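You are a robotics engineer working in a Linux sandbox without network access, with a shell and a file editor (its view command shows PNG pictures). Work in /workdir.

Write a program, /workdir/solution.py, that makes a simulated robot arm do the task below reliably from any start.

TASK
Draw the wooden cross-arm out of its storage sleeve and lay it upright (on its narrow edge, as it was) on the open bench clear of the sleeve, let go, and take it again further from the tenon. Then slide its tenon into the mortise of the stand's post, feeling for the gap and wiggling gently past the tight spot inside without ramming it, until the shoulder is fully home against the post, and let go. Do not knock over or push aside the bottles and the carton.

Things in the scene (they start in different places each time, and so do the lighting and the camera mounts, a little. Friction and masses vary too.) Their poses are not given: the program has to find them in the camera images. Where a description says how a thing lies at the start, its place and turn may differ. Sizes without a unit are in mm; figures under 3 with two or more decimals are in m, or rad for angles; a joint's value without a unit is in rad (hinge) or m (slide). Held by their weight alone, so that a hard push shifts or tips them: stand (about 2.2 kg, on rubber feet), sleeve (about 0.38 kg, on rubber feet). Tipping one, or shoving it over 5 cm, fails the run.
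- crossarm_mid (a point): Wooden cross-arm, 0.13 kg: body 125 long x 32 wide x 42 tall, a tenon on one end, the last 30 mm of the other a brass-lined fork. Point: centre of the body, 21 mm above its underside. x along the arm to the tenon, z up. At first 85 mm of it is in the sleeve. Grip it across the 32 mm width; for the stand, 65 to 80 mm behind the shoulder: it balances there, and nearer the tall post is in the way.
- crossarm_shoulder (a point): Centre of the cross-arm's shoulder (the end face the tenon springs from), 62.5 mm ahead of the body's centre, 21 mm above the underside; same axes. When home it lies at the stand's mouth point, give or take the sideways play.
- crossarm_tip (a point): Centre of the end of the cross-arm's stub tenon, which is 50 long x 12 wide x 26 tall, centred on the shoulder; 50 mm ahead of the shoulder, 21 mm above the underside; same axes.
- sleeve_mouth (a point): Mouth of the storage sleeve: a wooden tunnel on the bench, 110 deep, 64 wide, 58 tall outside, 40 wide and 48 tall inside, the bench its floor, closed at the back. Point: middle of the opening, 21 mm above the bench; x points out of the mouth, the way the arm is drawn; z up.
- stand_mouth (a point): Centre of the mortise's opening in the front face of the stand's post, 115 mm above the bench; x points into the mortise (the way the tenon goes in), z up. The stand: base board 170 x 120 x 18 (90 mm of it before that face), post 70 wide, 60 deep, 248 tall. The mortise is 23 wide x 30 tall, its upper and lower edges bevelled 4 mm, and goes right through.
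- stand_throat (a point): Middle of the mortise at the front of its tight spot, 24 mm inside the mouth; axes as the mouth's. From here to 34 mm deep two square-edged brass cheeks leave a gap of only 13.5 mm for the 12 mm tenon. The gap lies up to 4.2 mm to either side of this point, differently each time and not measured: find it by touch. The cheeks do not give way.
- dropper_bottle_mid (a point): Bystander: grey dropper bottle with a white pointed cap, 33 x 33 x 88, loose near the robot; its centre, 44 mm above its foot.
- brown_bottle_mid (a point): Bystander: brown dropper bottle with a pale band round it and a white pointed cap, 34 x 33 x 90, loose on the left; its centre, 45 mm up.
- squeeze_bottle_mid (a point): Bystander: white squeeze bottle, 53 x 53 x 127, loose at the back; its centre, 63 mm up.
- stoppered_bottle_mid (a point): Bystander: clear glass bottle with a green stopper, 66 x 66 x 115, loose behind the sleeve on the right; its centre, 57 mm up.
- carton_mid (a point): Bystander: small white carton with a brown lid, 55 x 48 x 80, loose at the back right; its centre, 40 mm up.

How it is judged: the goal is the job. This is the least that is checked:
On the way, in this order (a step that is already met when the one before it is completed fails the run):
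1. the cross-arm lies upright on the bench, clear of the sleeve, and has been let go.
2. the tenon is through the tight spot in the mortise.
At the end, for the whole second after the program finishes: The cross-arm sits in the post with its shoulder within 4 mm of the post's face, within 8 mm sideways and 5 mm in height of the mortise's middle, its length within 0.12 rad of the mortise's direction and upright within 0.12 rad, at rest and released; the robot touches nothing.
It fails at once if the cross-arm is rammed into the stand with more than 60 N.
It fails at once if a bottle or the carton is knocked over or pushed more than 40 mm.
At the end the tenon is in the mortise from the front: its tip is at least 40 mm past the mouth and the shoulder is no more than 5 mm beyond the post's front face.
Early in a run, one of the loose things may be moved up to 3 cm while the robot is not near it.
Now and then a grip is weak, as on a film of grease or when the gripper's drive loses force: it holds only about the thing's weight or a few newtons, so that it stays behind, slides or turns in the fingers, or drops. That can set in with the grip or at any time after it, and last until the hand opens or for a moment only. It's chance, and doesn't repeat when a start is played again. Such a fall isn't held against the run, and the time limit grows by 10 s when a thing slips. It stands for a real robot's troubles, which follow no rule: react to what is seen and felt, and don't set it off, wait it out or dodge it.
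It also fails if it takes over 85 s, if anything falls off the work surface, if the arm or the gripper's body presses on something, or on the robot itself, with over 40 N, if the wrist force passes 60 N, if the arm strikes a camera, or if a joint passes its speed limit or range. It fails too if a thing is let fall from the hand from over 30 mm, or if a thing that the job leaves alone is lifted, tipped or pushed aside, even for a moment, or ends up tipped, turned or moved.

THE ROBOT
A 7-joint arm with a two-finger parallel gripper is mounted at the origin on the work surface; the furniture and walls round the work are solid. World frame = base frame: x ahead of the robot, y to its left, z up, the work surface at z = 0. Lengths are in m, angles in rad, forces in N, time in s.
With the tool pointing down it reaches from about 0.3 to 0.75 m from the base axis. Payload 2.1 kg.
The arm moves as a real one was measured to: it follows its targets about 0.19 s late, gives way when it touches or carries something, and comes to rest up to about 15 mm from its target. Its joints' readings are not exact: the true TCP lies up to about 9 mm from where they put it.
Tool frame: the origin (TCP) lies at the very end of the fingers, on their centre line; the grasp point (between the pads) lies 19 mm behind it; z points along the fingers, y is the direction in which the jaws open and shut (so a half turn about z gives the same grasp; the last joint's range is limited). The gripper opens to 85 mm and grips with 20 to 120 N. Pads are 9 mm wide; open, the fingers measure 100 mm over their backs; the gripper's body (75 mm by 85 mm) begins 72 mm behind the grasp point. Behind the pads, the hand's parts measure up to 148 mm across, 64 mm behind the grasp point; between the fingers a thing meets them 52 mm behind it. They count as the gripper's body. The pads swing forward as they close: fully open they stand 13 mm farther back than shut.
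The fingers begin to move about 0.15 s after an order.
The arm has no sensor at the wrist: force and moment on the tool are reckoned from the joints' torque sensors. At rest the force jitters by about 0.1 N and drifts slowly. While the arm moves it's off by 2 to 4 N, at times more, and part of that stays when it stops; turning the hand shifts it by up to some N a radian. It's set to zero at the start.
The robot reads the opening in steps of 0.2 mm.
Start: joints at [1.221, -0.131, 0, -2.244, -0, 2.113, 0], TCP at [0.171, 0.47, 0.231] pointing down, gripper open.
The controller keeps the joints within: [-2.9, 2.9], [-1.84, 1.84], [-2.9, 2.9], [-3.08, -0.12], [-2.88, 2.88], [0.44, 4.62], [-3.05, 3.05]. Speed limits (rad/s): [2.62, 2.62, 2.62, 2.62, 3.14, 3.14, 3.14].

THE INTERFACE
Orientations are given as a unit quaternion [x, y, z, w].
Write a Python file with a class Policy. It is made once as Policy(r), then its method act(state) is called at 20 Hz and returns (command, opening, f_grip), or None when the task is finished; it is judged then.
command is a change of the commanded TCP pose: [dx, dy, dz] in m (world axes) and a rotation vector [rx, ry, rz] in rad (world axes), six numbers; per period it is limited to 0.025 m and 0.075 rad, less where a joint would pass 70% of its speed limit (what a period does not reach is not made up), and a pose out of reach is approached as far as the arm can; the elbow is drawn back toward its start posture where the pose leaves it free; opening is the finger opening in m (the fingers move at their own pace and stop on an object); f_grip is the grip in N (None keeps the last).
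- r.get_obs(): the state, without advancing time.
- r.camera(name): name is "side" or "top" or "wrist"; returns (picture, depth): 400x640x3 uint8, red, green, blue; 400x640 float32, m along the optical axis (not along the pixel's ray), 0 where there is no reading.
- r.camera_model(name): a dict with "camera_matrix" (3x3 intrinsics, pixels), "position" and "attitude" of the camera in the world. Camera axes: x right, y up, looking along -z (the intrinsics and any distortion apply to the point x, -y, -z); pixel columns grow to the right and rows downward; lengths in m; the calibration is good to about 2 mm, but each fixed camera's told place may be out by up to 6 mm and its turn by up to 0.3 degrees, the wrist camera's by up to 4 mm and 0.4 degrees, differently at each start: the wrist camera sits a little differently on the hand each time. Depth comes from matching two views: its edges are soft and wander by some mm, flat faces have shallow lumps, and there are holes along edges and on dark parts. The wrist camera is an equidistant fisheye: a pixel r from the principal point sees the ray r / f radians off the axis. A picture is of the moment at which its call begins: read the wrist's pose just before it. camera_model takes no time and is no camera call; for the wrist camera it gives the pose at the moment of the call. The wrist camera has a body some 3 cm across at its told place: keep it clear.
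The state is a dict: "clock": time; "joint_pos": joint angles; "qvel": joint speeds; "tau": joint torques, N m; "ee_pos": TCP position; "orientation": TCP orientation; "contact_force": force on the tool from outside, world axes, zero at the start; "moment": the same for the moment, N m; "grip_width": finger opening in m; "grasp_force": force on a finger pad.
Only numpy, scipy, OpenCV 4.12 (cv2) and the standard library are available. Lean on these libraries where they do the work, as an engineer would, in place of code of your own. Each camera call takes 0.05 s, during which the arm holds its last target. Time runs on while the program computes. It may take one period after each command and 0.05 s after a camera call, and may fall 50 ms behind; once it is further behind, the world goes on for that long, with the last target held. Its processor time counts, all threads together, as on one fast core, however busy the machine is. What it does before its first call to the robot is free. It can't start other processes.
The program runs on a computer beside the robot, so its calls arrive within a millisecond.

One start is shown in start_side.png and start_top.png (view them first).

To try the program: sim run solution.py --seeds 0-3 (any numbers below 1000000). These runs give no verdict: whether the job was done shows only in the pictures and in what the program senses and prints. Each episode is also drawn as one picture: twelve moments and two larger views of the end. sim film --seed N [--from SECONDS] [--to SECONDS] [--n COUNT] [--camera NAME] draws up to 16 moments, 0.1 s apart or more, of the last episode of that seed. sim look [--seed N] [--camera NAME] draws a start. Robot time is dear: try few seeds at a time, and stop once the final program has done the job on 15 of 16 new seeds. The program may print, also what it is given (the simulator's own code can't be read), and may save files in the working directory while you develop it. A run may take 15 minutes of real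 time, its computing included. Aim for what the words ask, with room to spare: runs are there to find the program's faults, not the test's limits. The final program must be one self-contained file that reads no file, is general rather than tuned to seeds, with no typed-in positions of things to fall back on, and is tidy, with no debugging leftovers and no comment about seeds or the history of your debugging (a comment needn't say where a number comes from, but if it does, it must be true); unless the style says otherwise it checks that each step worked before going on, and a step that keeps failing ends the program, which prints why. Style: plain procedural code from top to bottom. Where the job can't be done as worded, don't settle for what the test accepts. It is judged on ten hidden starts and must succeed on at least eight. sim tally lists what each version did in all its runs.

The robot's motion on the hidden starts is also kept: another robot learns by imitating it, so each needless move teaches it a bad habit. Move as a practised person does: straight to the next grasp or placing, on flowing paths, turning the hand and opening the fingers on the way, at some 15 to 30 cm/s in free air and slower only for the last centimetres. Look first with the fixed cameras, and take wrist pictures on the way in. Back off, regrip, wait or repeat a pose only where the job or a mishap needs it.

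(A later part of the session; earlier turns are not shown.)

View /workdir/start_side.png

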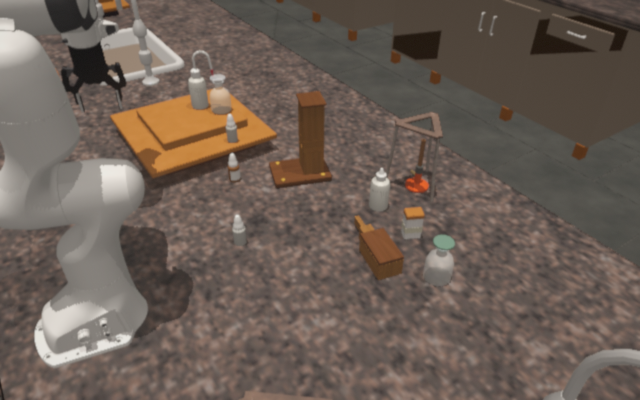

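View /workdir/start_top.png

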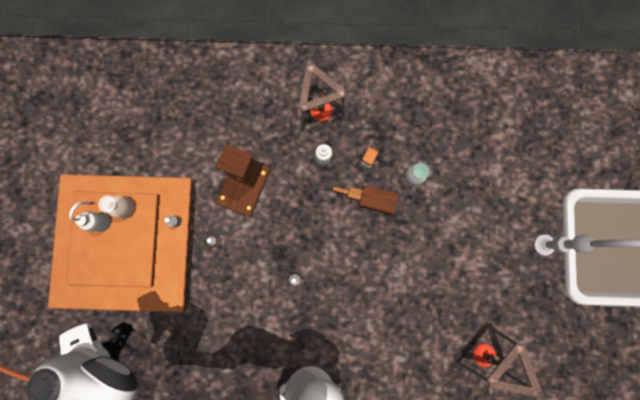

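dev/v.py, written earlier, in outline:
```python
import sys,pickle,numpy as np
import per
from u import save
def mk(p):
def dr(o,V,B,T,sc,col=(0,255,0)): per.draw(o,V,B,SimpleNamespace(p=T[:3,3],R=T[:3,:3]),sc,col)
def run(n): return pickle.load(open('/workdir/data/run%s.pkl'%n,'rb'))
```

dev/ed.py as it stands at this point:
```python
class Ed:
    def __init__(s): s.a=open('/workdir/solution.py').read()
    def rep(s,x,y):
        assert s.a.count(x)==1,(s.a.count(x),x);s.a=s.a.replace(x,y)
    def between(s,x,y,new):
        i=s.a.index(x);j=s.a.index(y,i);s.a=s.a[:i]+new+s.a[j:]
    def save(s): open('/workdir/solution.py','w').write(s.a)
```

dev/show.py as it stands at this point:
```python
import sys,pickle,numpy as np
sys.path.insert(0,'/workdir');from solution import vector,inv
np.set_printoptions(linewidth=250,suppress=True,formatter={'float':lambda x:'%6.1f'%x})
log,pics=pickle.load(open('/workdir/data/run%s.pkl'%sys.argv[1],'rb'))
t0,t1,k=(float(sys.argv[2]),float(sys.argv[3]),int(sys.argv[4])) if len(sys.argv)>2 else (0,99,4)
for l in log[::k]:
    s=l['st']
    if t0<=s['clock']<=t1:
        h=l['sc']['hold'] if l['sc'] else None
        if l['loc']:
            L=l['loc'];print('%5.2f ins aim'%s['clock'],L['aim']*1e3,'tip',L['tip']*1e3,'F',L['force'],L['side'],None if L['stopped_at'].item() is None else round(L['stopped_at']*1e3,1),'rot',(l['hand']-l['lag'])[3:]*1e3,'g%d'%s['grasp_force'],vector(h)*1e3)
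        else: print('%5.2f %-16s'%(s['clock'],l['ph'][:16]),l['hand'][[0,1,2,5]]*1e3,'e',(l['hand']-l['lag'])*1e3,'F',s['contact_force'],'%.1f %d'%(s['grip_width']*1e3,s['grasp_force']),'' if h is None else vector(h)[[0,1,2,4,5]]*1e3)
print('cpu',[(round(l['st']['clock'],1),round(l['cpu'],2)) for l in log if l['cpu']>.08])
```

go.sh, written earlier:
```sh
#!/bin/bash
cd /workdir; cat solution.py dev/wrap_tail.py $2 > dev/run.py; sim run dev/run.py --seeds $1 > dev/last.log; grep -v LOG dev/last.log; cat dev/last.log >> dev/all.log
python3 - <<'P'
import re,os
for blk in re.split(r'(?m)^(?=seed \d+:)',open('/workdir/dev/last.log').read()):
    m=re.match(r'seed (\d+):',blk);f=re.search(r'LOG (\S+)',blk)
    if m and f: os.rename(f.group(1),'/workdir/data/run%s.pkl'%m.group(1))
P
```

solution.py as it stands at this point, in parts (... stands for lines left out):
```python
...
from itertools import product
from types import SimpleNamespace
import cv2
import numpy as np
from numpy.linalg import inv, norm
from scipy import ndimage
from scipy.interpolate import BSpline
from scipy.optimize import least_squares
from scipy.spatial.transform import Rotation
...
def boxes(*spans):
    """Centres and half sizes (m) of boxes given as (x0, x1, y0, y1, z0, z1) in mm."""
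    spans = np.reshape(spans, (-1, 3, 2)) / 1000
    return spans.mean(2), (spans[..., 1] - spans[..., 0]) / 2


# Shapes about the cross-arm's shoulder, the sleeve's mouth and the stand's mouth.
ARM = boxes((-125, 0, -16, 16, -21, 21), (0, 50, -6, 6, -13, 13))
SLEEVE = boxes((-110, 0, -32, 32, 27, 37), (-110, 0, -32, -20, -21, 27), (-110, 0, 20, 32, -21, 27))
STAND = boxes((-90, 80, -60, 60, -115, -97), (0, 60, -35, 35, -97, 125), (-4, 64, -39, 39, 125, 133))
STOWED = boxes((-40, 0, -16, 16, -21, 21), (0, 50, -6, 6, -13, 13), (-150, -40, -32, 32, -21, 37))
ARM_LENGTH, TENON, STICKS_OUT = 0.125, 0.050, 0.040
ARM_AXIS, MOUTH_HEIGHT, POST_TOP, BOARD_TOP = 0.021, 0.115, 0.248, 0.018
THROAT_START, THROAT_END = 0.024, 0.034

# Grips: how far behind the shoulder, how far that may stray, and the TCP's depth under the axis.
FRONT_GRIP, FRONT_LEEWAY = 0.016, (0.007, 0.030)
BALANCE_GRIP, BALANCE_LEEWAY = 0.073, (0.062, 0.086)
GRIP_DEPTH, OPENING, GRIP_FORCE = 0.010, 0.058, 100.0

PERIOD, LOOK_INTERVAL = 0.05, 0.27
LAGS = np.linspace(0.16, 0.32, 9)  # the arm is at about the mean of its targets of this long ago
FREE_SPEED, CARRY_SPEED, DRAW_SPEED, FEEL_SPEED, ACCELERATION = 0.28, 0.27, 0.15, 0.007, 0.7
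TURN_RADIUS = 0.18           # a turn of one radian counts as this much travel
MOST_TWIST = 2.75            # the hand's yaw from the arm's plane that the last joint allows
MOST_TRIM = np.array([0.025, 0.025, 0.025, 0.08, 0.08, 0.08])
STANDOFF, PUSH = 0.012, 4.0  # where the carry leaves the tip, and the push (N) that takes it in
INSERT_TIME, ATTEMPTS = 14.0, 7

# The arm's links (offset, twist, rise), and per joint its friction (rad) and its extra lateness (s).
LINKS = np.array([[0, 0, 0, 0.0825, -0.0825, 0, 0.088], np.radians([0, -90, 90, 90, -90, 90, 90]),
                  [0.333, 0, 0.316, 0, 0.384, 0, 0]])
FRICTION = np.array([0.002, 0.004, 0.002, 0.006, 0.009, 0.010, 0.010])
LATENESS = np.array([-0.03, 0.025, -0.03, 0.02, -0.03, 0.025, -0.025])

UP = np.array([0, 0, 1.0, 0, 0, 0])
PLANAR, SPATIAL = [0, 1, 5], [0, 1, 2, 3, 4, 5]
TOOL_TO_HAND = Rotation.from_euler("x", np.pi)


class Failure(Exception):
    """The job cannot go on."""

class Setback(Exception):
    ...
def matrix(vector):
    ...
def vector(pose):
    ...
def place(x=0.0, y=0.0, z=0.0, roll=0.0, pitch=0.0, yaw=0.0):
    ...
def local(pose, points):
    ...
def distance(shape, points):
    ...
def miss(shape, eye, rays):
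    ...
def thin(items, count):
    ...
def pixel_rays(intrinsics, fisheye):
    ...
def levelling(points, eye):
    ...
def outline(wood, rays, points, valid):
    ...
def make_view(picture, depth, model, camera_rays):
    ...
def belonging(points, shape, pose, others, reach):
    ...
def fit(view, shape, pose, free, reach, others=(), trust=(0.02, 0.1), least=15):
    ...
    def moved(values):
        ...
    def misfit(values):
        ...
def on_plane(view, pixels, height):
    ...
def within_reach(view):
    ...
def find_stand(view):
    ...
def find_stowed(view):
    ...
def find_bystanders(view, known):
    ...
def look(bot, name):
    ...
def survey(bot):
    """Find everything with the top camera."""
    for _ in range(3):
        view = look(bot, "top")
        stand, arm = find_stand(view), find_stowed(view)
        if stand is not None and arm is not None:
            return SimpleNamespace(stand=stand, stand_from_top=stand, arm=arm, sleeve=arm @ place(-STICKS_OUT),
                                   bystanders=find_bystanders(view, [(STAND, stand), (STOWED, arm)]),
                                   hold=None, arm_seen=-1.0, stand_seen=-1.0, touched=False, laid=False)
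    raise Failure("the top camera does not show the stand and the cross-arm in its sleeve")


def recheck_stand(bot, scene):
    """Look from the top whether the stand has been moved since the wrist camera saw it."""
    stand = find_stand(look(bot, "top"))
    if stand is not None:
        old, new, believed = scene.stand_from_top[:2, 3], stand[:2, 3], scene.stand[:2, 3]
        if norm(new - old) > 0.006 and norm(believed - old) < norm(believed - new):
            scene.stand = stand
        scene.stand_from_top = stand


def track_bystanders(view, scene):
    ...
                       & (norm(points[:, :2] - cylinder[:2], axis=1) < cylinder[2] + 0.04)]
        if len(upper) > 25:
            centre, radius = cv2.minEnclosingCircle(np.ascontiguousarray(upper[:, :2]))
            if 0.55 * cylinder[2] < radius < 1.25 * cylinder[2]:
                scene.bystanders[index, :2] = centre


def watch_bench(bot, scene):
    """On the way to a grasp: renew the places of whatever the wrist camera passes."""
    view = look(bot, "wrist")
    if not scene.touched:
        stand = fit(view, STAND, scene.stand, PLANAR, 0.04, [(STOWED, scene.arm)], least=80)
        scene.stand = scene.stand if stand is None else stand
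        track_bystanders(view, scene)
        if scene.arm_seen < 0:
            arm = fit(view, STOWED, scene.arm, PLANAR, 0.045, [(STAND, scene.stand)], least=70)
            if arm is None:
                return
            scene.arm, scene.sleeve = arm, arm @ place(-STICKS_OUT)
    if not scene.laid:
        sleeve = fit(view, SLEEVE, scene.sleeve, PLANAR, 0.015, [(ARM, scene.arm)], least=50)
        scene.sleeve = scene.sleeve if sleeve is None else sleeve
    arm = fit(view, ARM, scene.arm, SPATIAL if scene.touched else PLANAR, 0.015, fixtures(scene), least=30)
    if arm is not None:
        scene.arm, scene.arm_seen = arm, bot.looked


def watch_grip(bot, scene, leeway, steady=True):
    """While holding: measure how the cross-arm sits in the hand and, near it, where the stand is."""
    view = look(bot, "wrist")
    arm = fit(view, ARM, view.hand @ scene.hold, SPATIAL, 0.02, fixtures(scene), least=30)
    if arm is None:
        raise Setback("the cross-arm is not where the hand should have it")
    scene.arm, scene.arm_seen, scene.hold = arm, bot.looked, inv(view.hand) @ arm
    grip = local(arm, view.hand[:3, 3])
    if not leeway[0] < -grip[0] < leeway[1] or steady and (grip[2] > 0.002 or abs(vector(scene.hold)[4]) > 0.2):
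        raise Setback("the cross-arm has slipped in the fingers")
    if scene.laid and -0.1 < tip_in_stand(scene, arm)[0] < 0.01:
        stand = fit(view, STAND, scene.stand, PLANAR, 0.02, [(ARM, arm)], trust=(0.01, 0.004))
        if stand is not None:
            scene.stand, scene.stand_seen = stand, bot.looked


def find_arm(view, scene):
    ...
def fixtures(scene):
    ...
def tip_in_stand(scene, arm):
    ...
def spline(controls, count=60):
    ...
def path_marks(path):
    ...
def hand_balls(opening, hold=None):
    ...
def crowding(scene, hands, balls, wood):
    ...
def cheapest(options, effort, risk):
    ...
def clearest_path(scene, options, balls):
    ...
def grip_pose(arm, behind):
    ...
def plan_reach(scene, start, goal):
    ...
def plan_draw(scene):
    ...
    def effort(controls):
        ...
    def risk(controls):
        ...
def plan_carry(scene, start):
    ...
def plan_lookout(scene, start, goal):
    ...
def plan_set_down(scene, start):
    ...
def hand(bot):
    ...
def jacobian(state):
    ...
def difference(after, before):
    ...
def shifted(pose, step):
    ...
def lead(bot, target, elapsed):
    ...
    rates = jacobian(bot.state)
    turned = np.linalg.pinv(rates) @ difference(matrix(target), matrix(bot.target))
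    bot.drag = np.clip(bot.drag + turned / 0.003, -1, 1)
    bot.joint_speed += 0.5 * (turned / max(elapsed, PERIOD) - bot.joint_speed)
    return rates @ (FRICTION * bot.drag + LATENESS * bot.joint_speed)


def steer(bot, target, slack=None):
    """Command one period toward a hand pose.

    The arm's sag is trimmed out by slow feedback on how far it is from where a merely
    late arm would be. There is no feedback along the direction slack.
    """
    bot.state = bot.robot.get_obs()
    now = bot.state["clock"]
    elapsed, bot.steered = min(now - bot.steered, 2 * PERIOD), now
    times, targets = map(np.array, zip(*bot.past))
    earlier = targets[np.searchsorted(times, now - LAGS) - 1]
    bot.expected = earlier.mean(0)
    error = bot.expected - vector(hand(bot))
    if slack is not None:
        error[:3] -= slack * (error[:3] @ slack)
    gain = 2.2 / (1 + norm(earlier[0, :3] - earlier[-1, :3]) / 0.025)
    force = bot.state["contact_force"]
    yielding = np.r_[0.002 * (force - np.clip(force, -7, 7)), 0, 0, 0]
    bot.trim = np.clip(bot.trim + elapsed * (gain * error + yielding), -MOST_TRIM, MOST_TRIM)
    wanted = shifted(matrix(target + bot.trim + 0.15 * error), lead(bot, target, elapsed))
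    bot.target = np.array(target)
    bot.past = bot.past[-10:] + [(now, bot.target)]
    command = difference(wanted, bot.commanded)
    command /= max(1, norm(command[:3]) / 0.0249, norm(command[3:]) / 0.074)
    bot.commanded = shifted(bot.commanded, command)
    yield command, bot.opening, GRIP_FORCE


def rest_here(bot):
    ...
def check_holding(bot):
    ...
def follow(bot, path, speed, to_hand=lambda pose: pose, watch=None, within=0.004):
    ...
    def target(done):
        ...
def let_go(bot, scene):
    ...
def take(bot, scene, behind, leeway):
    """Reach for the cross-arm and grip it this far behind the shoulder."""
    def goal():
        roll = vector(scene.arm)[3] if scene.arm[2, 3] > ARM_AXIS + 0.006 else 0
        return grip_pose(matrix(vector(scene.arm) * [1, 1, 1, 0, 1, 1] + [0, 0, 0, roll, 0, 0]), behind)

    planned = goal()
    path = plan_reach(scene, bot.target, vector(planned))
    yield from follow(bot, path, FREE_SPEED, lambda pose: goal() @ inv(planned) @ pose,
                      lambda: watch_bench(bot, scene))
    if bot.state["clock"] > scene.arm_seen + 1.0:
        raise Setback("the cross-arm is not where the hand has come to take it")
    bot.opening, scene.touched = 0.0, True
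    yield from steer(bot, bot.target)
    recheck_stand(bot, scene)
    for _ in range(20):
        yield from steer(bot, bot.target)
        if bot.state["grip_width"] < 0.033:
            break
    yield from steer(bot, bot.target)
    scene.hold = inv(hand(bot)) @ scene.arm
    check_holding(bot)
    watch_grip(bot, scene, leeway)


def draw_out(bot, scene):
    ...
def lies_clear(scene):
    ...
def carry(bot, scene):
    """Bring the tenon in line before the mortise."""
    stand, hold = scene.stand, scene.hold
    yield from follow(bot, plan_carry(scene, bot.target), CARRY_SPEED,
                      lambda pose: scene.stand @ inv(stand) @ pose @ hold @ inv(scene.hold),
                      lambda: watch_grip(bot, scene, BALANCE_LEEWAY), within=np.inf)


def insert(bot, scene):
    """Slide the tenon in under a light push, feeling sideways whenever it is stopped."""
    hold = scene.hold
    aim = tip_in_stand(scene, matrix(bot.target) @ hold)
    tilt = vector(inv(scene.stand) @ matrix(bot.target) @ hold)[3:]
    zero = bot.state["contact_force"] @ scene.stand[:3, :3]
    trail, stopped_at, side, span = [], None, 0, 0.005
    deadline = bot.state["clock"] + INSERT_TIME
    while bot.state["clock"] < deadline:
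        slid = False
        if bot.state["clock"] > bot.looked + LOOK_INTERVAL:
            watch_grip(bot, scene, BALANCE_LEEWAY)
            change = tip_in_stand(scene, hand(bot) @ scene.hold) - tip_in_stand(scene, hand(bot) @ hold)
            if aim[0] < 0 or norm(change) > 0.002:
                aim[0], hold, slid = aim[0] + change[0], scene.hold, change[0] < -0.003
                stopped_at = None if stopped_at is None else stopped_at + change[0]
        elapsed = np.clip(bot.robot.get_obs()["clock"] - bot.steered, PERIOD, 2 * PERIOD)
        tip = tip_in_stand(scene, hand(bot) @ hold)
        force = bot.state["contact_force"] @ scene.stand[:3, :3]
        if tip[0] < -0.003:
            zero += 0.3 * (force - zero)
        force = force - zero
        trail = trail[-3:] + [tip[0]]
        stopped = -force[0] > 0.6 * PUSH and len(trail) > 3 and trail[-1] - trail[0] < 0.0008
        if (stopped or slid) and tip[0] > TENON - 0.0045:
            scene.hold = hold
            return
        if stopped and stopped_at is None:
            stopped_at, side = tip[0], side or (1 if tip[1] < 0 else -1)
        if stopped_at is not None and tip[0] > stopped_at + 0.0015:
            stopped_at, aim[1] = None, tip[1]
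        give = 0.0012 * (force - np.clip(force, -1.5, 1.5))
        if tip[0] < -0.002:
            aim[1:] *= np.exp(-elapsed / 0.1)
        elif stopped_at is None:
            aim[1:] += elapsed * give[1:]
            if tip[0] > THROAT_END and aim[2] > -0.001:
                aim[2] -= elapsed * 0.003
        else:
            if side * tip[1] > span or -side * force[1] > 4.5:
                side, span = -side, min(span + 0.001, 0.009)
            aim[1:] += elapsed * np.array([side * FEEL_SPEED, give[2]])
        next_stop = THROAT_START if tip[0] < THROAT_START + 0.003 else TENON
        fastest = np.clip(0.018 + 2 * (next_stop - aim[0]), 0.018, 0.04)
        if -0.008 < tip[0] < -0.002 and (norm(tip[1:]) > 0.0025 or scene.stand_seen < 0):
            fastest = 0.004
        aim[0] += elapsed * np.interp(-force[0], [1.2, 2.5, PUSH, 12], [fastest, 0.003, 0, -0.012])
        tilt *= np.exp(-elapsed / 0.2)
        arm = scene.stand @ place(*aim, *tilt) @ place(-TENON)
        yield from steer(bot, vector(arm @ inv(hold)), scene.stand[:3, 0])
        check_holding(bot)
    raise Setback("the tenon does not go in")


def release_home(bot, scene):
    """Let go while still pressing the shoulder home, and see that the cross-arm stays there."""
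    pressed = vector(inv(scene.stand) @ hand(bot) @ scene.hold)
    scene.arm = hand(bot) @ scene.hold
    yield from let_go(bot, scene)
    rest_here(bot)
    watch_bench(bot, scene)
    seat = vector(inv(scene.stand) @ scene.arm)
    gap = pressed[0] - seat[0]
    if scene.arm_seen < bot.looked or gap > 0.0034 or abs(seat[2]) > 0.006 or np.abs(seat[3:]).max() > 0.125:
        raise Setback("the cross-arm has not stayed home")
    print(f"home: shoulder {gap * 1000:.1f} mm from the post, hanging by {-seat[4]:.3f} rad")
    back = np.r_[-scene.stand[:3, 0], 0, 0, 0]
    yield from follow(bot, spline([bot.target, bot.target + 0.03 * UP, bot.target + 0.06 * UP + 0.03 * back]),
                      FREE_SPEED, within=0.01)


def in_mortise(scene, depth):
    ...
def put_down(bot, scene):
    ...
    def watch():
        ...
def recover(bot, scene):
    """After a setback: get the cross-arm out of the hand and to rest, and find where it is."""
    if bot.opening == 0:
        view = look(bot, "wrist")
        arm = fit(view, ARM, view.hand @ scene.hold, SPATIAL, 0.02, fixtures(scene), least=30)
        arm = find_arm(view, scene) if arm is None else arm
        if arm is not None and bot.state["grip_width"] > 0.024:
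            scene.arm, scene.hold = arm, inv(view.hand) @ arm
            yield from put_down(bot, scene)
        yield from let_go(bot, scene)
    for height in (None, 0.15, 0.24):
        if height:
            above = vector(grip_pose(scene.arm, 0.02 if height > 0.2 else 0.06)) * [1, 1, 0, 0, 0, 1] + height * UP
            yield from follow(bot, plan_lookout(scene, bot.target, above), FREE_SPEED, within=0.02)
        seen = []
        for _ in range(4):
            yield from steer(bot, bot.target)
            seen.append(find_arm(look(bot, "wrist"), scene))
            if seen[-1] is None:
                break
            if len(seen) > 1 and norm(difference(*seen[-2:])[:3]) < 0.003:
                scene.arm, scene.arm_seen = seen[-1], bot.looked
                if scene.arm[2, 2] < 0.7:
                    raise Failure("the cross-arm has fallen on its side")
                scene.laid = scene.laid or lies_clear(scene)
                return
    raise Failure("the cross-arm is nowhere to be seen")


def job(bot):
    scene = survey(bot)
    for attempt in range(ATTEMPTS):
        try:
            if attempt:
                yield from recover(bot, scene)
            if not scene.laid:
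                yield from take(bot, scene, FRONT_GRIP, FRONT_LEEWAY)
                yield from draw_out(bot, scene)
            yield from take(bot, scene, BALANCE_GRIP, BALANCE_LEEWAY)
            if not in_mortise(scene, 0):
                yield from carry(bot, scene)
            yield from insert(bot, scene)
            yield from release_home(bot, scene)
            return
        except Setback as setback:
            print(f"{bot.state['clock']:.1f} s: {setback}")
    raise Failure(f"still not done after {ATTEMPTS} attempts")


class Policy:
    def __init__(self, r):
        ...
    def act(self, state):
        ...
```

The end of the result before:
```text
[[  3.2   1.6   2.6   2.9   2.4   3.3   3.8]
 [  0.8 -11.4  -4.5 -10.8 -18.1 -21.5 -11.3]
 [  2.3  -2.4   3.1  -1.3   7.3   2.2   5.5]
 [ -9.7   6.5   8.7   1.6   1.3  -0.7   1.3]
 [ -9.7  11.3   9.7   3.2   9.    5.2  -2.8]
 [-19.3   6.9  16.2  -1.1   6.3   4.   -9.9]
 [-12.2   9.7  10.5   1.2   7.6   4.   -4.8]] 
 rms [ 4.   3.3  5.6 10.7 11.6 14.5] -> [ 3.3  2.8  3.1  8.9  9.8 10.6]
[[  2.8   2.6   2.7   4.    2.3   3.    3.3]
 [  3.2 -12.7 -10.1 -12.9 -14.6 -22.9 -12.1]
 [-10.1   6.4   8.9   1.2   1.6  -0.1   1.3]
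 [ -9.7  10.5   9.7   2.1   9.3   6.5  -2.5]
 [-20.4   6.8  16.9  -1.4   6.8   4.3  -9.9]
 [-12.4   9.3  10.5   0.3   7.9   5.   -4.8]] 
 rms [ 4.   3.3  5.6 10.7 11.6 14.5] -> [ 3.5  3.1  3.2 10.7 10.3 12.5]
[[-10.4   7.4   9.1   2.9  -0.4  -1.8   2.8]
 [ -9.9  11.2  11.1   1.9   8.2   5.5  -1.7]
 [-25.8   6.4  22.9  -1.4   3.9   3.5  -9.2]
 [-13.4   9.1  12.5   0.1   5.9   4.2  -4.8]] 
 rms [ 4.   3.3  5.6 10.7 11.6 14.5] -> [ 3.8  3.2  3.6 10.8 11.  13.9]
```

```bash
cd /workdir/dev; cat > a6.py <<'E'
from v import *
for n in sys.argv[1:]:
    log,pics=run(n);last=None;print(n,'top',f(log[0]['sc']['stand_from_top'])[[0,1,5]], f(log[-1]['sc']['stand_from_top'])[[0,1,5]])
    for l in log:
        s=f(l['sc']['stand'])[[0,1,5]]
        if last is None or abs(s-last).max()>0:print('   %.2f'%l['st']['clock'],s,l['ph'],(tip_in_stand(SimpleNamespace(**l['sc']),l['sc']['arm'])*1e3).round());last=s
    V=mk(pics[-1]);sc=scene_at(log,V.t);print('   final',f(fit(V,STAND,sc.stand,PLANAR,.01,[(ARM,sc.arm)]))[[0,1,5]])
E
python3 a6.py 2 4 1 14
```

```text
2 top [ 680.7  106.5 -283.2] [ 692.9  118.7 -275.3]
   0.05 [ 680.7  106.5 -283.2] take/follow [ -97. -178.  -94.]
   0.35 [ 676.7  101.1 -316.2] take/follow [ -89. -175.  -94.]
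   0.65 [ 678.3  101.3 -313. ] take/follow [ -91. -175.  -94.]
   0.95 [ 679.2  102.1 -302.1] take/follow [ -93. -175.  -94.]
   1.25 [ 694.4  112.2 -301.5] take/follow [-105. -189.  -94.]
   1.55 [ 695.2  112.8 -297.4] take/follow [-109. -190.  -94.]
   1.85 [ 695.1  113.1 -282.1] take/follow [-111. -188.  -94.]
   2.15 [ 696.   114.7 -301.2] take/follow [-107. -192.  -94.]
   2.45 [ 694.8  116.1 -308.9] take/follow [-104. -193.  -94.]
   2.75 [ 693.1  114.3 -252.9] take/follow [-113. -184.  -94.]
   7.85 [ 694.5  115.5 -253.1] carry/follow [-82. -12. -22.]
   8.45 [ 697.1  115.  -309.1] carry/follow [-46.  -2.  -3.]
   8.75 [ 698.8  112.7 -308.1] carry/follow [-51.   0.   3.]
   9.05 [ 699.8  112.1 -308.3] carry/follow [-35.   2.  -0.]
   9.35 [ 699.3  112.9 -307.5] insert [-15.  -4.  -2.]
   9.65 [ 699.1  113.3 -300.2] insert [-4. -4.  0.]
   9.95 [ 698.9  113.4 -300.4] insert [ 3. -3.  0.]
   final [ 698.3  113.2 -310.5]
4 top [ 651.5  103.7 -287.9] [ 665.7   91.5 -291.1]
   0.10 [ 651.5  103.7 -287.9] take/follow [ -49. -338.  -94.]
   0.35 [ 653.8   93.9 -324.3] take/follow [ -42. -331.  -94.]
   0.65 [ 653.7   95.3 -312. ] take/follow [ -46. -332.  -94.]
   0.95 [ 654.4   95.1 -303.9] take/follow [ -49. -332.  -94.]
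   1.25 [ 654.2   95.3 -303.7] take/follow [ -49. -332.  -94.]
   1.55 [ 654.5   95.5 -299.7] take/follow [ -50. -332.  -94.]
   1.85 [ 654.1   95.6 -286.6] take/follow [ -54. -331.  -94.]
   2.15 [ 654.9   96.9 -305.4] take/follow [ -49. -333.  -94.]
   2.45 [ 653.9   97.8 -316. ] take/follow [ -41. -342.  -94.]
   2.75 [ 672.5   90.2 -349.2] take/follow [ -50. -342.  -94.]
   10.00 [ 675.3   85.3 -349. ] carry/follow [-44.  -1.   4.]
   10.30 [ 675.1   85.8 -348.8] carry/follow [-24.   1.  -1.]
   10.60 [ 673.9   89.8 -306.5] insert [-9. -6. -2.]
   10.90 [ 673.6   90.  -305.6] insert [-2. -3.  1.]
   11.20 [ 673.6   90.1 -305.5] insert [ 3. -3. -0.]
   final [ 672.2   90.4 -306.2]
1 top [644.1 199.9 311.8] [666.6 191.3 315.1]
   0.10 [644.1 199.9 311.8] take/follow [-286. -375.  -94.]
   0.35 [647.5 191.  296. ] take/follow [-281. -370.  -94.]
   0.65 [648.  191.  300.5] take/follow [-283. -369.  -94.]
   0.95 [648.4 191.3 300.3] take/follow [-284. -369.  -94.]
   1.25 [648.4 192.2 291.2] take/follow [-280. -373.  -94.]
   1.55 [648.9 192.1 298.9] take/follow [-284. -370.  -94.]
   1.85 [649.  191.4 308.6] take/follow [-287. -367.  -94.]
   2.15 [649.2 192.7 294.6] take/follow [-283. -372.  -94.]
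   2.45 [674.5 183.4 314.3] take/follow [-310. -352.  -94.]
   11.40 [673.2 182.9 306.2] carry/follow [-32.   3.   4.]
   11.70 [673.2 182.8 305.4] insert [-14.  -1.  -3.]
   12.00 [672.8 182.6 303.1] insert [-3. -1. -0.]
   12.30 [673.1 182.7 303.3] insert [ 8. -1.  1.]
   final [672.1 182.3 301.7]
14 top [601.6  84.5 259.9] [622.8  79.2 262. ]
   0.11 [601.6  84.5 259.9] take/follow [ -53. -140.  -94.]
   0.36 [602.1  69.5 235.1] take/follow [ -47. -127.  -94.]
   0.66 [602.4  70.3 234.1] take/follow [ -47. -128.  -94.]
   0.96 [602.4  71.4 239. ] take/follow [ -48. -128.  -94.]
   1.26 [602.6  72.6 237.6] take/follow [ -48. -130.  -94.]
   1.56 [602.3  73.9 234.9] take/follow [ -48. -131.  -94.]
   1.86 [602.1  75.  235.5] take/follow [ -53. -143.  -94.]
   2.16 [602.2  75.6 240.5] take/follow [ -54. -143.  -94.]
   2.46 [623.1  71.3 233.5] take/follow [ -72. -133.  -94.]
   2.76 [622.6  73.  239.4] take/follow [ -72. -134.  -94.]
   8.81 [626.9  70.5 239. ] carry/follow [-14. -52.  34.]
   9.11 [628.1  71.  238.9] carry/follow [-57. -15.  48.]
   9.41 [628.2  71.3 238.9] carry/follow [-45.   6.  14.]
   9.71 [628.4  71.3 237.1] insert [-21.  -0.  -0.]
   10.01 [627.6  71.1 237. ] insert [-7. -0.  0.]
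   10.31 [627.8  71.2 236.8] insert [ 3.  1. -1.]
   final [626.4  70.7 233.3]
```

```bash
cd /workdir/dev; python3 - <<'E'
from ed import Ed
e=Ed();rep=e.rep;between=e.between
rep("np.linspace(0.16, 0.32, 9)","np.linspace(0.17, 0.33, 9)")
rep("np.array([0.002, 0.004, 0.002, 0.006, 0.009, 0.010, 0.010])","np.array([0.0005, 0.0025, 0.0005, 0.0035, 0.007, 0.007, 0.007])")
rep("gain = 2.2 / (1 + norm(earlier[0, :3] - earlier[-1, :3]) / 0.025)","gain = 1.9 / (1 + (norm(earlier[0, :3] - earlier[-1, :3]) / 0.025) ** 2)")
rep('''    if slack is not None:
        error[:3] -= slack * (error[:3] @ slack)
''','''    for direction in slack:
        error[:3] -= direction * (error[:3] @ direction)
''')
rep("def steer(bot, target, slack=None):","def steer(bot, target, slack=()):")
rep("along the direction slack.","along the directions in slack.")
rep("PLANAR, SPATIAL = [0, 1, 5], [0, 1, 2, 3, 4, 5]","# The parts of a pose that a fit may change. Pads that grip a thing settle its roll and yaw.\nSHIFT, PLANAR, GRIPPED, SPATIAL = [0, 1], [0, 1, 5], [0, 1, 2, 4], [0, 1, 2, 3, 4, 5]")
rep('''        stand = fit(view, STAND, scene.stand, PLANAR, 0.04, [(STOWED, scene.arm)], least=80)
        scene.stand = scene.stand if stand is None else stand
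''','''        track_stand(view, scene)
''')
rep('''def watch_bench(''','''def track_stand(view, scene):
    """Follow the stand in passing. One picture may show little of its yaw, so that is a median."""
    stand = fit(view, STAND, scene.stand, PLANAR, 0.04, [(STOWED, scene.arm)], least=70)
    if stand is not None:
        scene.stand_yaws.append(vector(stand)[5])
        stand = fit(view, STAND, place(*stand[:3, 3], yaw=np.median(scene.stand_yaws)), SHIFT, 0.01)
        scene.stand = scene.stand if stand is None else stand


def track_sleeve(view, scene):
    sleeve = fit(view, SLEEVE, scene.sleeve, PLANAR, 0.015, [(ARM, scene.arm)], trust=(0.01, 0.01), least=60)
    scene.sleeve = scene.sleeve if sleeve is None else sleeve


def watch_bench(''')
rep('''        sleeve = fit(view, SLEEVE, scene.sleeve, PLANAR, 0.015, [(ARM, scene.arm)], least=50)
        scene.sleeve = scene.sleeve if sleeve is None else sleeve
''','''        track_sleeve(view, scene)
''')
rep("stand_from_top=stand, arm=arm,","stand_from_top=stand, stand_yaws=[],\n                                   arm=arm,")
rep('''    arm = fit(view, ARM, view.hand @ scene.hold, SPATIAL, 0.02, fixtures(scene), least=30)
    if arm is None:
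        raise''','''    if not scene.laid:
        track_sleeve(view, scene)
    arm = fit_held(view, scene)
    if arm is None:
        raise''')
rep('''        arm = fit(view, ARM, view.hand @ scene.hold, SPATIAL, 0.02, fixtures(scene), least=30)
        arm = find_arm''','''        arm = fit_held(view, scene)
        arm = find_arm''')
rep('''def watch_grip(''','''def fit_held(view, scene):
    return fit(view, ARM, view.hand @ scene.hold, SPATIAL if scene.laid else GRIPPED, 0.02, fixtures(scene), least=20)


def watch_grip(''')
between('''    if scene.laid and -0.1 <''','''        if stand is not None:
            scene.stand, scene.stand_seen''','''    depth = tip_in_stand(scene, arm)[0]
    if scene.laid and -0.1 < depth < 0.01:
        stand = fit(view, STAND, scene.stand, PLANAR if depth > -0.02 else SHIFT, 0.02, [(ARM, arm)],
                    trust=(0.01, 0.004))
''')
rep("    scene.hold = inv(hand(bot)) @ scene.arm\n    check_holding","    scene.hold = matrix(vector(inv(hand(bot)) @ scene.arm) * [1, 0, 1, 0, 1, 0])\n    check_holding")
rep("lambda: watch_bench(bot, scene))","lambda: watch_bench(bot, scene), within=0.003)")
rep("INSERT_TIME, ATTEMPTS","HANG = 0.06                  # most of the tilt that the tenon's play in the mortise allows\nINSERT_TIME, ATTEMPTS")
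rep("0.15, 0.007, 0.7","0.15, 0.012, 0.7")
between('def insert(','def release_home','''def insert(bot, scene):
    """Slide the tenon in under a light push, feeling sideways whenever it is stopped.

    Everything is in the stand's frame; aim is where the tenon's tip is being sent. Past the
    tight spot the tail is lowered, so that it has little way to fall when it is let go.
    """
    axes, hold = scene.stand[:3, :3], scene.hold
    aim = tip_in_stand(scene, matrix(bot.target) @ hold)
    tilt = vector(inv(scene.stand) @ matrix(bot.target) @ hold)[3:]
    zero = bot.state["contact_force"] @ axes
    trail, stopped_at, side, span = [], None, 0, 0.004
    deadline = bot.state["clock"] + INSERT_TIME
    while bot.state["clock"] < deadline:
        slid = False
        if bot.state["clock"] > bot.looked + LOOK_INTERVAL:
            watch_grip(bot, scene, BALANCE_LEEWAY)
            change = tip_in_stand(scene, hand(bot) @ scene.hold) - tip_in_stand(scene, hand(bot) @ hold)
            if aim[0] < 0 or norm(change[::2]) > 0.002:
                aim[0], hold, slid = aim[0] + change[0], scene.hold, change[0] < -0.003
        elapsed = np.clip(bot.robot.get_obs()["clock"] - bot.steered, PERIOD, 2 * PERIOD)
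        tip = tip_in_stand(scene, hand(bot) @ hold)
        if tip[0] < -0.003:
            zero += 0.3 * (bot.state["contact_force"] @ axes - zero)
        force = bot.state["contact_force"] @ axes - zero
        trail = trail[-3:] + [tip[0]]
        stopped = -force[0] > 0.6 * PUSH and len(trail) > 3 and trail[-1] - trail[0] < 0.0005
        if (stopped or slid) and tip[0] > TENON - 0.006:
            return

        # Sideways: line up outside, sweep while stopped, otherwise give way to the walls.
        give = 0.0015 * elapsed * (force - np.clip(force, -1.5, 1.5))
        if stopped_at is None and stopped:
            stopped_at, side = tip[0], side or (1 if tip[1] < 0 else -1)
            aim[1] = tip[1] + side * 0.002
        elif stopped_at is not None and tip[0] > stopped_at + 0.0009:
            stopped_at, aim[1] = None, tip[1]
        elif stopped_at is not None:
            aim[1] += side * FEEL_SPEED * elapsed
            if side * tip[1] > span or side * (aim[1] - tip[1]) > 0.014 or -side * force[1] > 5:
                side, span = -side, min(span + 0.001, 0.008)
                aim[1] = tip[1] + side * 0.002
        elif tip[0] < -0.002:
            aim[1:] *= np.exp(-elapsed / 0.1)
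        else:
            aim[1] += give[1]
        aim[2] += give[2]
        lower = (-HANG * (tip[0] > THROAT_START + 0.003) - tilt[1]) * (1 - np.exp(-elapsed / 0.25))
        tilt = tilt * [0.8, 1, 0.8] + [0, lower, 0]
        aim[2] -= lower * 0.4 * TENON * (tip[0] > THROAT_START)

        # Forward: slow where a stop is due or the tip is not yet in line, and push no harder than PUSH.
        next_stop = THROAT_START if tip[0] < THROAT_START + 0.003 else TENON
        speed = np.clip(0.022 + 2 * (next_stop - aim[0]), 0.022, 0.045)
        if -0.012 < tip[0] < -0.002 and (norm(tip[1:]) > 0.003 or scene.stand_seen < 0):
            speed = 0.005
        aim[0] += elapsed * np.interp(-force[0], [1.5, 2.8, PUSH, 12], [speed, 0.003, 0, -0.012])
        arm = scene.stand @ place(*aim, *tilt) @ place(-TENON)
        yield from steer(bot, vector(arm @ inv(hold)), axes.T[:2 if side else 1])
        check_holding(bot)
    raise Setback("the tenon does not go in")


''')
rep("gap = pressed[0] - seat[0]","gap = pressed[0] - seat[0] + ARM_AXIS * abs(pressed[4])")
e.save()
E
cat > extra.py <<'E'
_lg=let_go
def let_go(bot,scene):
    home=in_mortise(scene,.04)
    if home: print('pressed',(vector(inv(scene.stand)@hand(bot)@scene.hold)*1e3).round(1),bot.state['contact_force'].round(1))
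    yield from _lg(bot,scene)
    if home:
        rest_here(bot)
        for k in range(3):
            v=look(bot,'wrist');a=fit(v,ARM,scene.arm,SPATIAL,.02,fixtures(scene));s=fit(v,STAND,scene.stand,PLANAR,.01,[(ARM,a)])
            print('  free',(vector(inv(scene.stand)@a)*1e3).round(1),(vector(inv(scene.stand)@s)*1e3).round(1)[[0,1,5]])
            for i in range(3): yield from steer(bot,bot.target)
E
./go.sh 14,1,5,6 dev/extra.py;  python3 show.py 1 9 99 2
```

```text
seed 14: ran (17.87 s, 1.42 s of it while the program computed)
  peaks (forces smoothed over 0.04 s; joint_speed as a share of its limit): {'wrist_N': 6.75, 'joint_speed': 0.34}
  printed:
    pressed [ -2.5   1.2  -0.9   3.1 -51.5  -4.8] [-4.9  0.8 -0.4]
      free [ -4.3   1.8  -1.8  14.6 -97.9  -2.6] [-0.7  0.1 -3.1]
      free [  -4.7    1.9   -1.4   13.3 -103.6   -4. ] [-1.1  0.2 -1.6]
      free [  -4.3    2.    -1.4    8.4 -103.4   -2. ] [-0.9 -0.  -2.1]
    home: shoulder 2.9 mm from the post, hanging by 0.105 rad
    take@0.1 draw_out@4.7 take@7.1 carry@8.6 insert@10.2 release_home@13.6 @15.2
    weak [] rms [ 3.6  2.6  3.8  8.8 11.1  7.4] minz 5.9 entry [[ 0.1 -1.   2.2]] tip [47.4  2.   1.4] Fmax [4.9 2.8 1.8]
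seed 1: ran (18.35 s, 1.45 s of it while the program computed)
  peaks (forces smoothed over 0.04 s; joint_speed as a share of its limit): {'wrist_N': 7.21, 'joint_speed': 0.42}
  printed:
    5.4 s: the cross-arm is not where the hand should have it
    pressed [ -1.8  -3.5  -1.4  -0.1 -60.   -5.6] [-8.2  0.9  0. ]
      free [  -3.3   -2.9   -3.1    9.8 -100.3    5.2] [-0.5 -0.1 -2.9]
      free [  -3.4   -3.4   -2.7    1.9 -107.1    0.1] [-0.6 -2.  -1.5]
      free [  -3.7   -2.9   -2.9    9.4 -104.8    4. ] [ -0.7  -0.8 -11.9]
    home: shoulder 3.0 mm from the post, hanging by 0.106 rad
    take@0.1 draw_out@4.5 recover@5.5 take@6.0 carry@7.1 insert@9.3 release_home@14.0 @15.6
    weak [] rms [ 3.6  2.8  4.1  9.9 12.6  6.3] minz 10.3 entry [[-1.  -1.1  0.5]] tip [48.3 -3.   1.7] Fmax [5.9 4.1 2.1]
seed 5: ran (18.14 s, 1.59 s of it while the program computed)
  peaks (forces smoothed over 0.04 s; joint_speed as a share of its limit): {'wrist_N': 6.57, 'joint_speed': 0.48}
  printed:
    pressed [ -2.6  -2.1  -0.8  -4.2 -48.5 -11.5] [-1.5 -2.1 -0. ]
      free [  -4.3   -1.4   -1.6   19.  -103.     0.6] [-0.5 -0.   0.5]
      free [  -4.4   -0.7   -1.5    3.5 -104.     5.5] [-0.5 -0.1 -1.6]
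      free [  -4.3   -0.3   -1.5   13.4 -103.8    8.6] [-1.  -0.2 -2.6]
    home: shoulder 2.7 mm from the post, hanging by 0.103 rad
    take@0.1 draw_out@5.0 take@6.9 carry@8.6 insert@11.1 release_home@13.8 @15.4
    weak [] rms [ 3.2  2.4  3.9  8.9 11.7  9.3] minz 8.9 entry [[ 0.7 -1.7 -0.8]] tip [47.5 -0.8  1.3] Fmax [5.1 1.7 3.3]
seed 6: ran (19.81 s, 1.76 s of it while the program computed)
  peaks (forces smoothed over 0.04 s; joint_speed as a share of its limit): {'wrist_N': 7.0, 'joint_speed': 0.48}
  printed:
    pressed [ -2.2  -4.4  -1.4  -5.2 -52.9  16.5] [-4.2 -2.   0.7]
      free [  -3.8   -4.6   -2.5    7.6 -104.8   10.5] [-0.6 -0.3 -6. ]
      free [ -4.1  -5.4  -2.9  13.2 -99.7   2.7] [-1.  -0.5 -0. ]
      free [  -4.1   -5.2   -2.7   17.9 -103.4    5.2] [ -1.1  -0.6 -10.9]
    home: shoulder 3.0 mm from the post, hanging by 0.103 rad
    take@0.1 draw_out@4.6 take@6.2 carry@7.6 insert@9.9 release_home@15.2 @16.8
    weak [] rms [ 3.7  2.4  4.   7.5 11.3  9.7] minz 6.2 entry [[-1.3 -1.9 -0.3]] tip [47.6 -5.4  1.6] Fmax [6.3 3.1 2.6]
seed 1 drawn, picture: /workdir/pics/film_34_1.png
seed 5 drawn, picture: /workdir/pics/film_34_5.png
seed 6 drawn, picture: /workdir/pics/film_34_6.png
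seed 14 drawn, picture: /workdir/pics/film_34_14.png
4 run
 9.00 carry/follow     [ 509.4  113.8  109.8  357.5] e [  -5.2   -0.3    3.2    1.3    2.9   13.3] F [  -3.0    1.5   -2.0] 28.7 99 [  71.3   -2.0    8.1    4.2   -1.0]
 9.10 carry/follow     [ 515.1  129.7  110.9  331.2] e [  -3.8   -0.3    4.3    0.9    1.4   15.5] F [  -2.3    0.3   -1.6] 28.7 99 [  71.3   -2.0    8.1    4.2   -1.0]
 9.25 carry/follow     [ 527.7  141.3  109.0  309.9] e [  -4.8   -0.8    2.4    1.9    3.1   11.0] F [  -1.6    1.0   -0.8] 28.7 99 [  71.3   -1.6    8.3   -0.9    3.2]
 9.35 ins aim [  -9.6    0.2    0.1] tip [ -23.1    2.2   -0.1] F [   0.0    0.0    0.0] 0 None rot [   2.8    5.7    3.5] g99 [  71.3   -1.6    8.3   11.8   -0.9    3.2]
 9.50 ins aim [  -2.9    0.0    0.0] tip [ -18.4    1.3   -2.5] F [   0.0   -0.5   -0.2] 0 None rot [   2.9    7.3   -1.2] g99 [  71.2   -1.7    8.2   13.8    1.1    2.6]
 9.60 ins aim [   1.6    0.0    0.0] tip [ -13.4    0.1   -3.3] F [  -0.0    0.0    0.1] 0 None rot [   2.1    6.2   -1.9] g99 [  71.2   -1.7    8.2   13.8    1.1    2.6]
 9.70 ins aim [   6.1    0.0    0.0] tip [  -9.6   -0.3   -2.1] F [   0.2    0.0    0.3] 0 None rot [   1.9    4.1   -1.6] g99 [  71.2   -1.7    8.2   13.8    1.1    2.6]
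 9.85 ins aim [  12.9    0.0    0.0] tip [  -3.0   -0.9    0.1] F [  -0.6   -0.1    0.1] 0 None rot [   3.2    2.3   -2.0] g99 [  71.2   -1.7    8.0   13.1    4.3    3.2]
 9.95 ins aim [  17.1    0.0    0.0] tip [   1.0   -1.2    0.7] F [  -1.1   -0.2   -0.7] 0 None rot [   2.9    1.4   -1.8] g99 [  71.2   -1.7    8.0   13.1    4.3    3.2]
10.10 ins aim [  22.1    0.0    0.0] tip [   5.5   -1.7    0.6] F [  -0.4   -0.4   -0.3] 0 None rot [   2.9    1.3   -1.9] g99 [  71.2   -1.9    8.3   13.7    2.1    1.0]
10.20 ins aim [  24.5    0.0    0.0] tip [  11.7   -1.5   -0.1] F [   0.5   -0.9   -0.3] 0 None rot [   2.7    1.3   -1.5] g99 [  71.2   -1.9    8.3   13.7    2.1    1.0]
10.30 ins aim [  26.7    0.0    0.0] tip [  15.2   -0.9   -0.7] F [   0.3   -1.0   -0.9] 0 None rot [   0.7    1.2   -0.0] g99 [  71.2   -1.9    8.3   13.7    2.1    1.0]
10.45 ins aim [  30.0    0.0    0.0] tip [  19.5   -0.1   -1.1] F [   0.5   -0.8   -0.0] 0 None rot [  -0.0    1.2   -4.1] g99 [  71.3   -1.7    8.2   12.0    1.6    2.5]
10.55 ins aim [  32.2    0.0    0.0] tip [  21.7    0.1   -1.1] F [   0.4   -0.5   -0.4] 0 None rot [  -0.3    1.1   -3.8] g99 [  71.3   -1.7    8.2   12.0    1.6    2.5]
10.70 ins aim [  35.5    0.0    0.0] tip [  23.3   -0.1   -1.0] F [  -1.0   -0.6   -0.3] 0 None rot [  -0.8    5.5   -4.0] g99 [  71.3   -1.3    8.2   11.2    1.2    6.1]
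10.80 ins aim [  37.4    0.0    0.0] tip [  23.4   -0.4   -2.0] F [  -2.0   -0.8    0.1] 0 None rot [  -1.3    9.6   -4.1] g99 [  71.3   -1.3    8.2   11.2    1.2    6.1]
10.90 ins aim [  38.0    2.1    0.0] tip [  23.5   -0.5   -2.4] F [  -2.7   -0.7    0.4] 1 23.4 rot [  -1.7   12.7   -4.2] g99 [  71.3   -1.3    8.2   11.2    1.2    6.1]
11.05 ins aim [  38.3    3.9    0.0] tip [  23.5   -0.4   -2.7] F [  -3.4   -0.9    0.6] 1 23.4 rot [  -2.2   15.4   -3.9] g99 [  71.2   -1.5    8.4   12.9   -0.8    4.7]
11.15 ins aim [  38.4    5.1    0.0] tip [  23.5   -0.3   -2.7] F [  -3.4   -1.4    0.4] 1 23.4 rot [  -2.7   15.5   -3.6] g99 [  71.2   -1.5    8.4   12.9   -0.8    4.7]
11.30 ins aim [  38.6    6.9    0.0] tip [  23.4   -0.2   -2.8] F [  -3.6   -1.9    0.6] 1 23.4 rot [  -3.6   15.9   -3.1] g99 [  71.2   -2.1    8.2   13.5   -0.1   -1.3]
11.40 ins aim [  38.6    8.1    0.0] tip [  23.4    0.2   -2.8] F [  -3.9   -2.1    0.8] 1 23.4 rot [  -3.9   16.0   -2.5] g99 [  71.2   -2.1    8.2   13.5   -0.1   -1.3]
11.50 ins aim [  38.6    9.3    0.0] tip [  23.4    0.9   -2.8] F [  -4.5   -2.5    0.8] 1 23.4 rot [  -4.1   16.0   -1.5] g99 [  71.2   -2.1    8.2   13.5   -0.1   -1.3]
11.65 ins aim [  38.4   11.1    0.0] tip [  23.5    2.2   -2.9] F [  -5.3   -2.7    0.8] 1 23.4 rot [  -4.5   16.1    0.4] g99 [  71.3   -2.1    8.7   11.3   -4.6   -1.0]
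11.75 ins aim [  38.2   12.3    0.0] tip [  23.5    3.0   -2.9] F [  -5.2   -2.6    0.6] 1 23.4 rot [  -4.7   16.2    1.6] g99 [  71.3   -2.1    8.7   11.3   -4.6   -1.0]
11.90 ins aim [  37.9   14.1    0.0] tip [  23.4    3.9   -3.0] F [  -5.3   -3.1    1.0] 1 23.4 rot [  -4.9   16.4    2.5] g99 [  71.2   -2.7    8.4   14.3   -1.4   -6.7]
12.00 ins aim [  37.7    2.3    0.0] tip [  23.4    5.2   -3.1] F [  -4.9   -4.1    0.9] -1 23.4 rot [  -5.1   16.4    1.8] g99 [  71.2   -2.7    8.4   14.3   -1.4   -6.7]
12.10 ins aim [  37.6    1.1    0.0] tip [  23.3    4.4   -3.2] F [  -4.3   -0.9    0.9] -1 23.4 rot [  -5.6   16.5    0.5] g99 [  71.2   -2.7    8.4   14.3   -1.4   -6.7]
12.25 ins aim [  37.5   -0.7    0.0] tip [  23.4    3.6   -3.1] F [  -4.9   -0.1    1.3] -1 23.4 rot [  -6.0   16.1    5.0] g99 [  71.3   -1.7    8.8   13.0   -6.1    3.1]
12.35 ins aim [  37.3   -1.9    0.0] tip [  23.4    2.6   -3.2] F [  -5.3   -0.2    1.6] -1 23.4 rot [  -6.5   15.0    6.4] g99 [  71.3   -1.7    8.8   13.0   -6.1    3.1]
12.50 ins aim [  37.0   -3.7    0.1] tip [  23.4    1.1   -3.0] F [  -5.2   -0.1    1.7] -1 23.4 rot [  -6.7   11.4    5.7] g99 [  71.4   -1.5    8.8   13.0   -6.1    5.0]
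12.60 ins aim [  36.9   -4.9    0.1] tip [  23.5   -1.1   -2.8] F [  -4.5    0.4    1.6] -1 23.4 rot [  -6.0    8.5    4.6] g99 [  71.4   -1.5    8.8   13.0   -6.1    5.0]
12.70 ins aim [  39.1   -3.0    0.1] tip [  26.6   -3.0   -0.7] F [   0.1    1.1    0.8] -1 None rot [  -5.5   -3.5    1.8] g99 [  71.4   -1.5    8.8   13.0   -6.1    5.0]
12.85 ins aim [  45.3   -3.0    0.6] tip [  29.9   -2.9    1.7] F [  -0.5    1.0   -0.6] -1 None rot [  -2.3  -15.3    1.5] g99 [  71.3   -1.8    8.4   13.0   -3.3    2.0]
12.95 ins aim [  48.3   -3.0    0.8] tip [  31.5   -2.9    2.6] F [  -1.0    0.8   -2.1] -1 None rot [  -1.5  -21.3    0.8] g99 [  71.3   -1.8    8.4   13.0   -3.3    2.0]
13.10 ins aim [  51.8   -3.0    0.9] tip [  34.1   -2.8    2.2] F [  -1.2    0.5   -1.3] -1 None rot [  -0.7  -17.6    0.4] g99 [  71.2   -1.8    7.8   12.2    8.2    2.1]
13.20 ins aim [  54.0   -3.0    1.0] tip [  38.3   -2.7    1.9] F [  -1.4    0.4   -0.9] -1 None rot [  -0.5  -11.3    0.4] g99 [  71.2   -1.8    7.8   12.2    8.2    2.1]
13.30 ins aim [  56.2   -3.0    1.1] tip [  40.1   -2.6    2.3] F [  -0.9    0.8   -1.6] -1 None rot [  -0.2   -9.8    0.3] g99 [  71.2   -1.8    7.8   12.2    8.2    2.1]
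13.45 ins aim [  59.5   -3.0    1.1] tip [  41.9   -2.8    2.5] F [  -0.9    0.7   -1.5] -1 None rot [  -0.4   -4.9    0.0] g99 [  71.2   -1.4    7.8   13.3    6.8    5.9]
13.55 ins aim [  61.7   -3.0    1.1] tip [  43.2   -2.8    2.5] F [  -0.7    1.2   -1.7] -1 None rot [  -0.1   -3.2   -0.3] g99 [  71.2   -1.4    7.8   13.3    6.8    5.9]
13.70 ins aim [  65.0   -3.0    1.0] tip [  45.3   -2.9    2.4] F [  -0.7    1.2   -1.9] -1 None rot [   0.2   -2.7   -0.9] g99 [  71.2   -1.6    7.7   12.3    8.1    4.3]
13.80 ins aim [  66.0   -2.9    1.0] tip [  48.4   -3.0    2.1] F [  -5.9    1.8    1.0] -1 None rot [   0.6   -2.5   -1.3] g99 [  71.2   -1.6    7.7   12.3    8.1    4.3]
13.90 ins aim [  65.8   -2.8    1.0] tip [  48.3   -3.0    1.7] F [  -5.4    2.0    0.9] -1 None rot [   0.6   -1.2   -1.3] g99 [  71.2   -1.6    7.7   12.3    8.1    4.3]
14.05 release_home/let [ 604.0  159.9  101.1  302.5] e [ -16.9   -5.3    0.5    0.9    0.7   -1.3] F [  -8.2    1.0    0.0] 28.7 99 
14.15 release_home/let [ 604.2  159.9  101.2  302.5] e [ -16.8   -5.3    0.7    0.8    1.4   -1.3] F [  -9.4    0.5    0.2] 28.7 99 
14.30 release_home/let [ 613.3  161.2  104.9  300.8] e [   4.8    0.7    2.2   -0.5   -8.0   -1.0] F [  -2.9    0.4   -0.2] 49.7 0 
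14.40 release_home/let [ 621.0  162.2  107.7  299.3] e [  12.5    1.6    5.0   -1.3  -18.3   -2.5] F [  -2.0    0.7    0.3] 57.9 0 
14.55 release_home/let [ 618.8  160.6  105.3  297.9] e [  10.3    0.0    2.6   -1.5  -13.4   -3.9] F [  -3.0    0.6   -0.5] 58.1 0 
14.70 release_home/let [ 614.5  159.4  101.3  297.9] e [   6.0   -1.2   -1.4   -1.2   -3.8   -3.8] F [  -2.3    0.9   -0.3] 58.1 0 
14.80 release_home/let [ 612.7  159.0  100.3  298.0] e [   4.2   -1.6   -2.4   -1.1   -0.8   -3.8] F [  -2.3    0.8   -0.3] 58.1 0 
14.95 release_home/fol [ 611.8  158.7  101.1  298.0] e [  -0.5   -0.1    0.8    0.1   -0.8    0.0] F [  -2.5    1.1   -0.1] 58.1 0 
15.05 release_home/fol [ 612.3  158.8  103.3  297.9] e [   0.0   -0.1    3.1   -0.1   -4.1   -0.1] F [  -3.0    0.9   -1.3] 58.1 0 
15.15 release_home/fol [ 613.9  158.7  110.4  297.0] e [   2.2    0.0    4.7   -0.5  -11.8   -1.0] F [  -2.9   -0.5   -0.8] 58.1 0 
15.25 release_home/fol [ 612.4  157.9  122.6  295.2] e [   3.5    0.1    3.3   -0.4  -13.5   -2.8] F [  -1.7    0.4   -1.9] 58.1 0 
15.35 release_home/fol [ 608.0  156.4  137.2  293.9] e [   5.1    0.5    3.3   -0.6  -14.3   -4.1] F [  -1.6   -0.1   -0.5] 58.1 0 
15.45 release_home/fol [ 601.7  154.4  149.5  293.3] e [   5.7    0.7    4.3   -1.0  -14.9   -4.7] F [  -1.7   -0.2    0.5] 58.1 0 
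15.55 release_home/fol [ 595.2  152.6  157.3  293.5] e [   4.5    0.5    5.0   -1.0  -14.3   -4.5] F [  -2.3    0.0   -0.2] 58.1 0 
cpu [(0.1, 0.09), (5.5, 0.13)]
```

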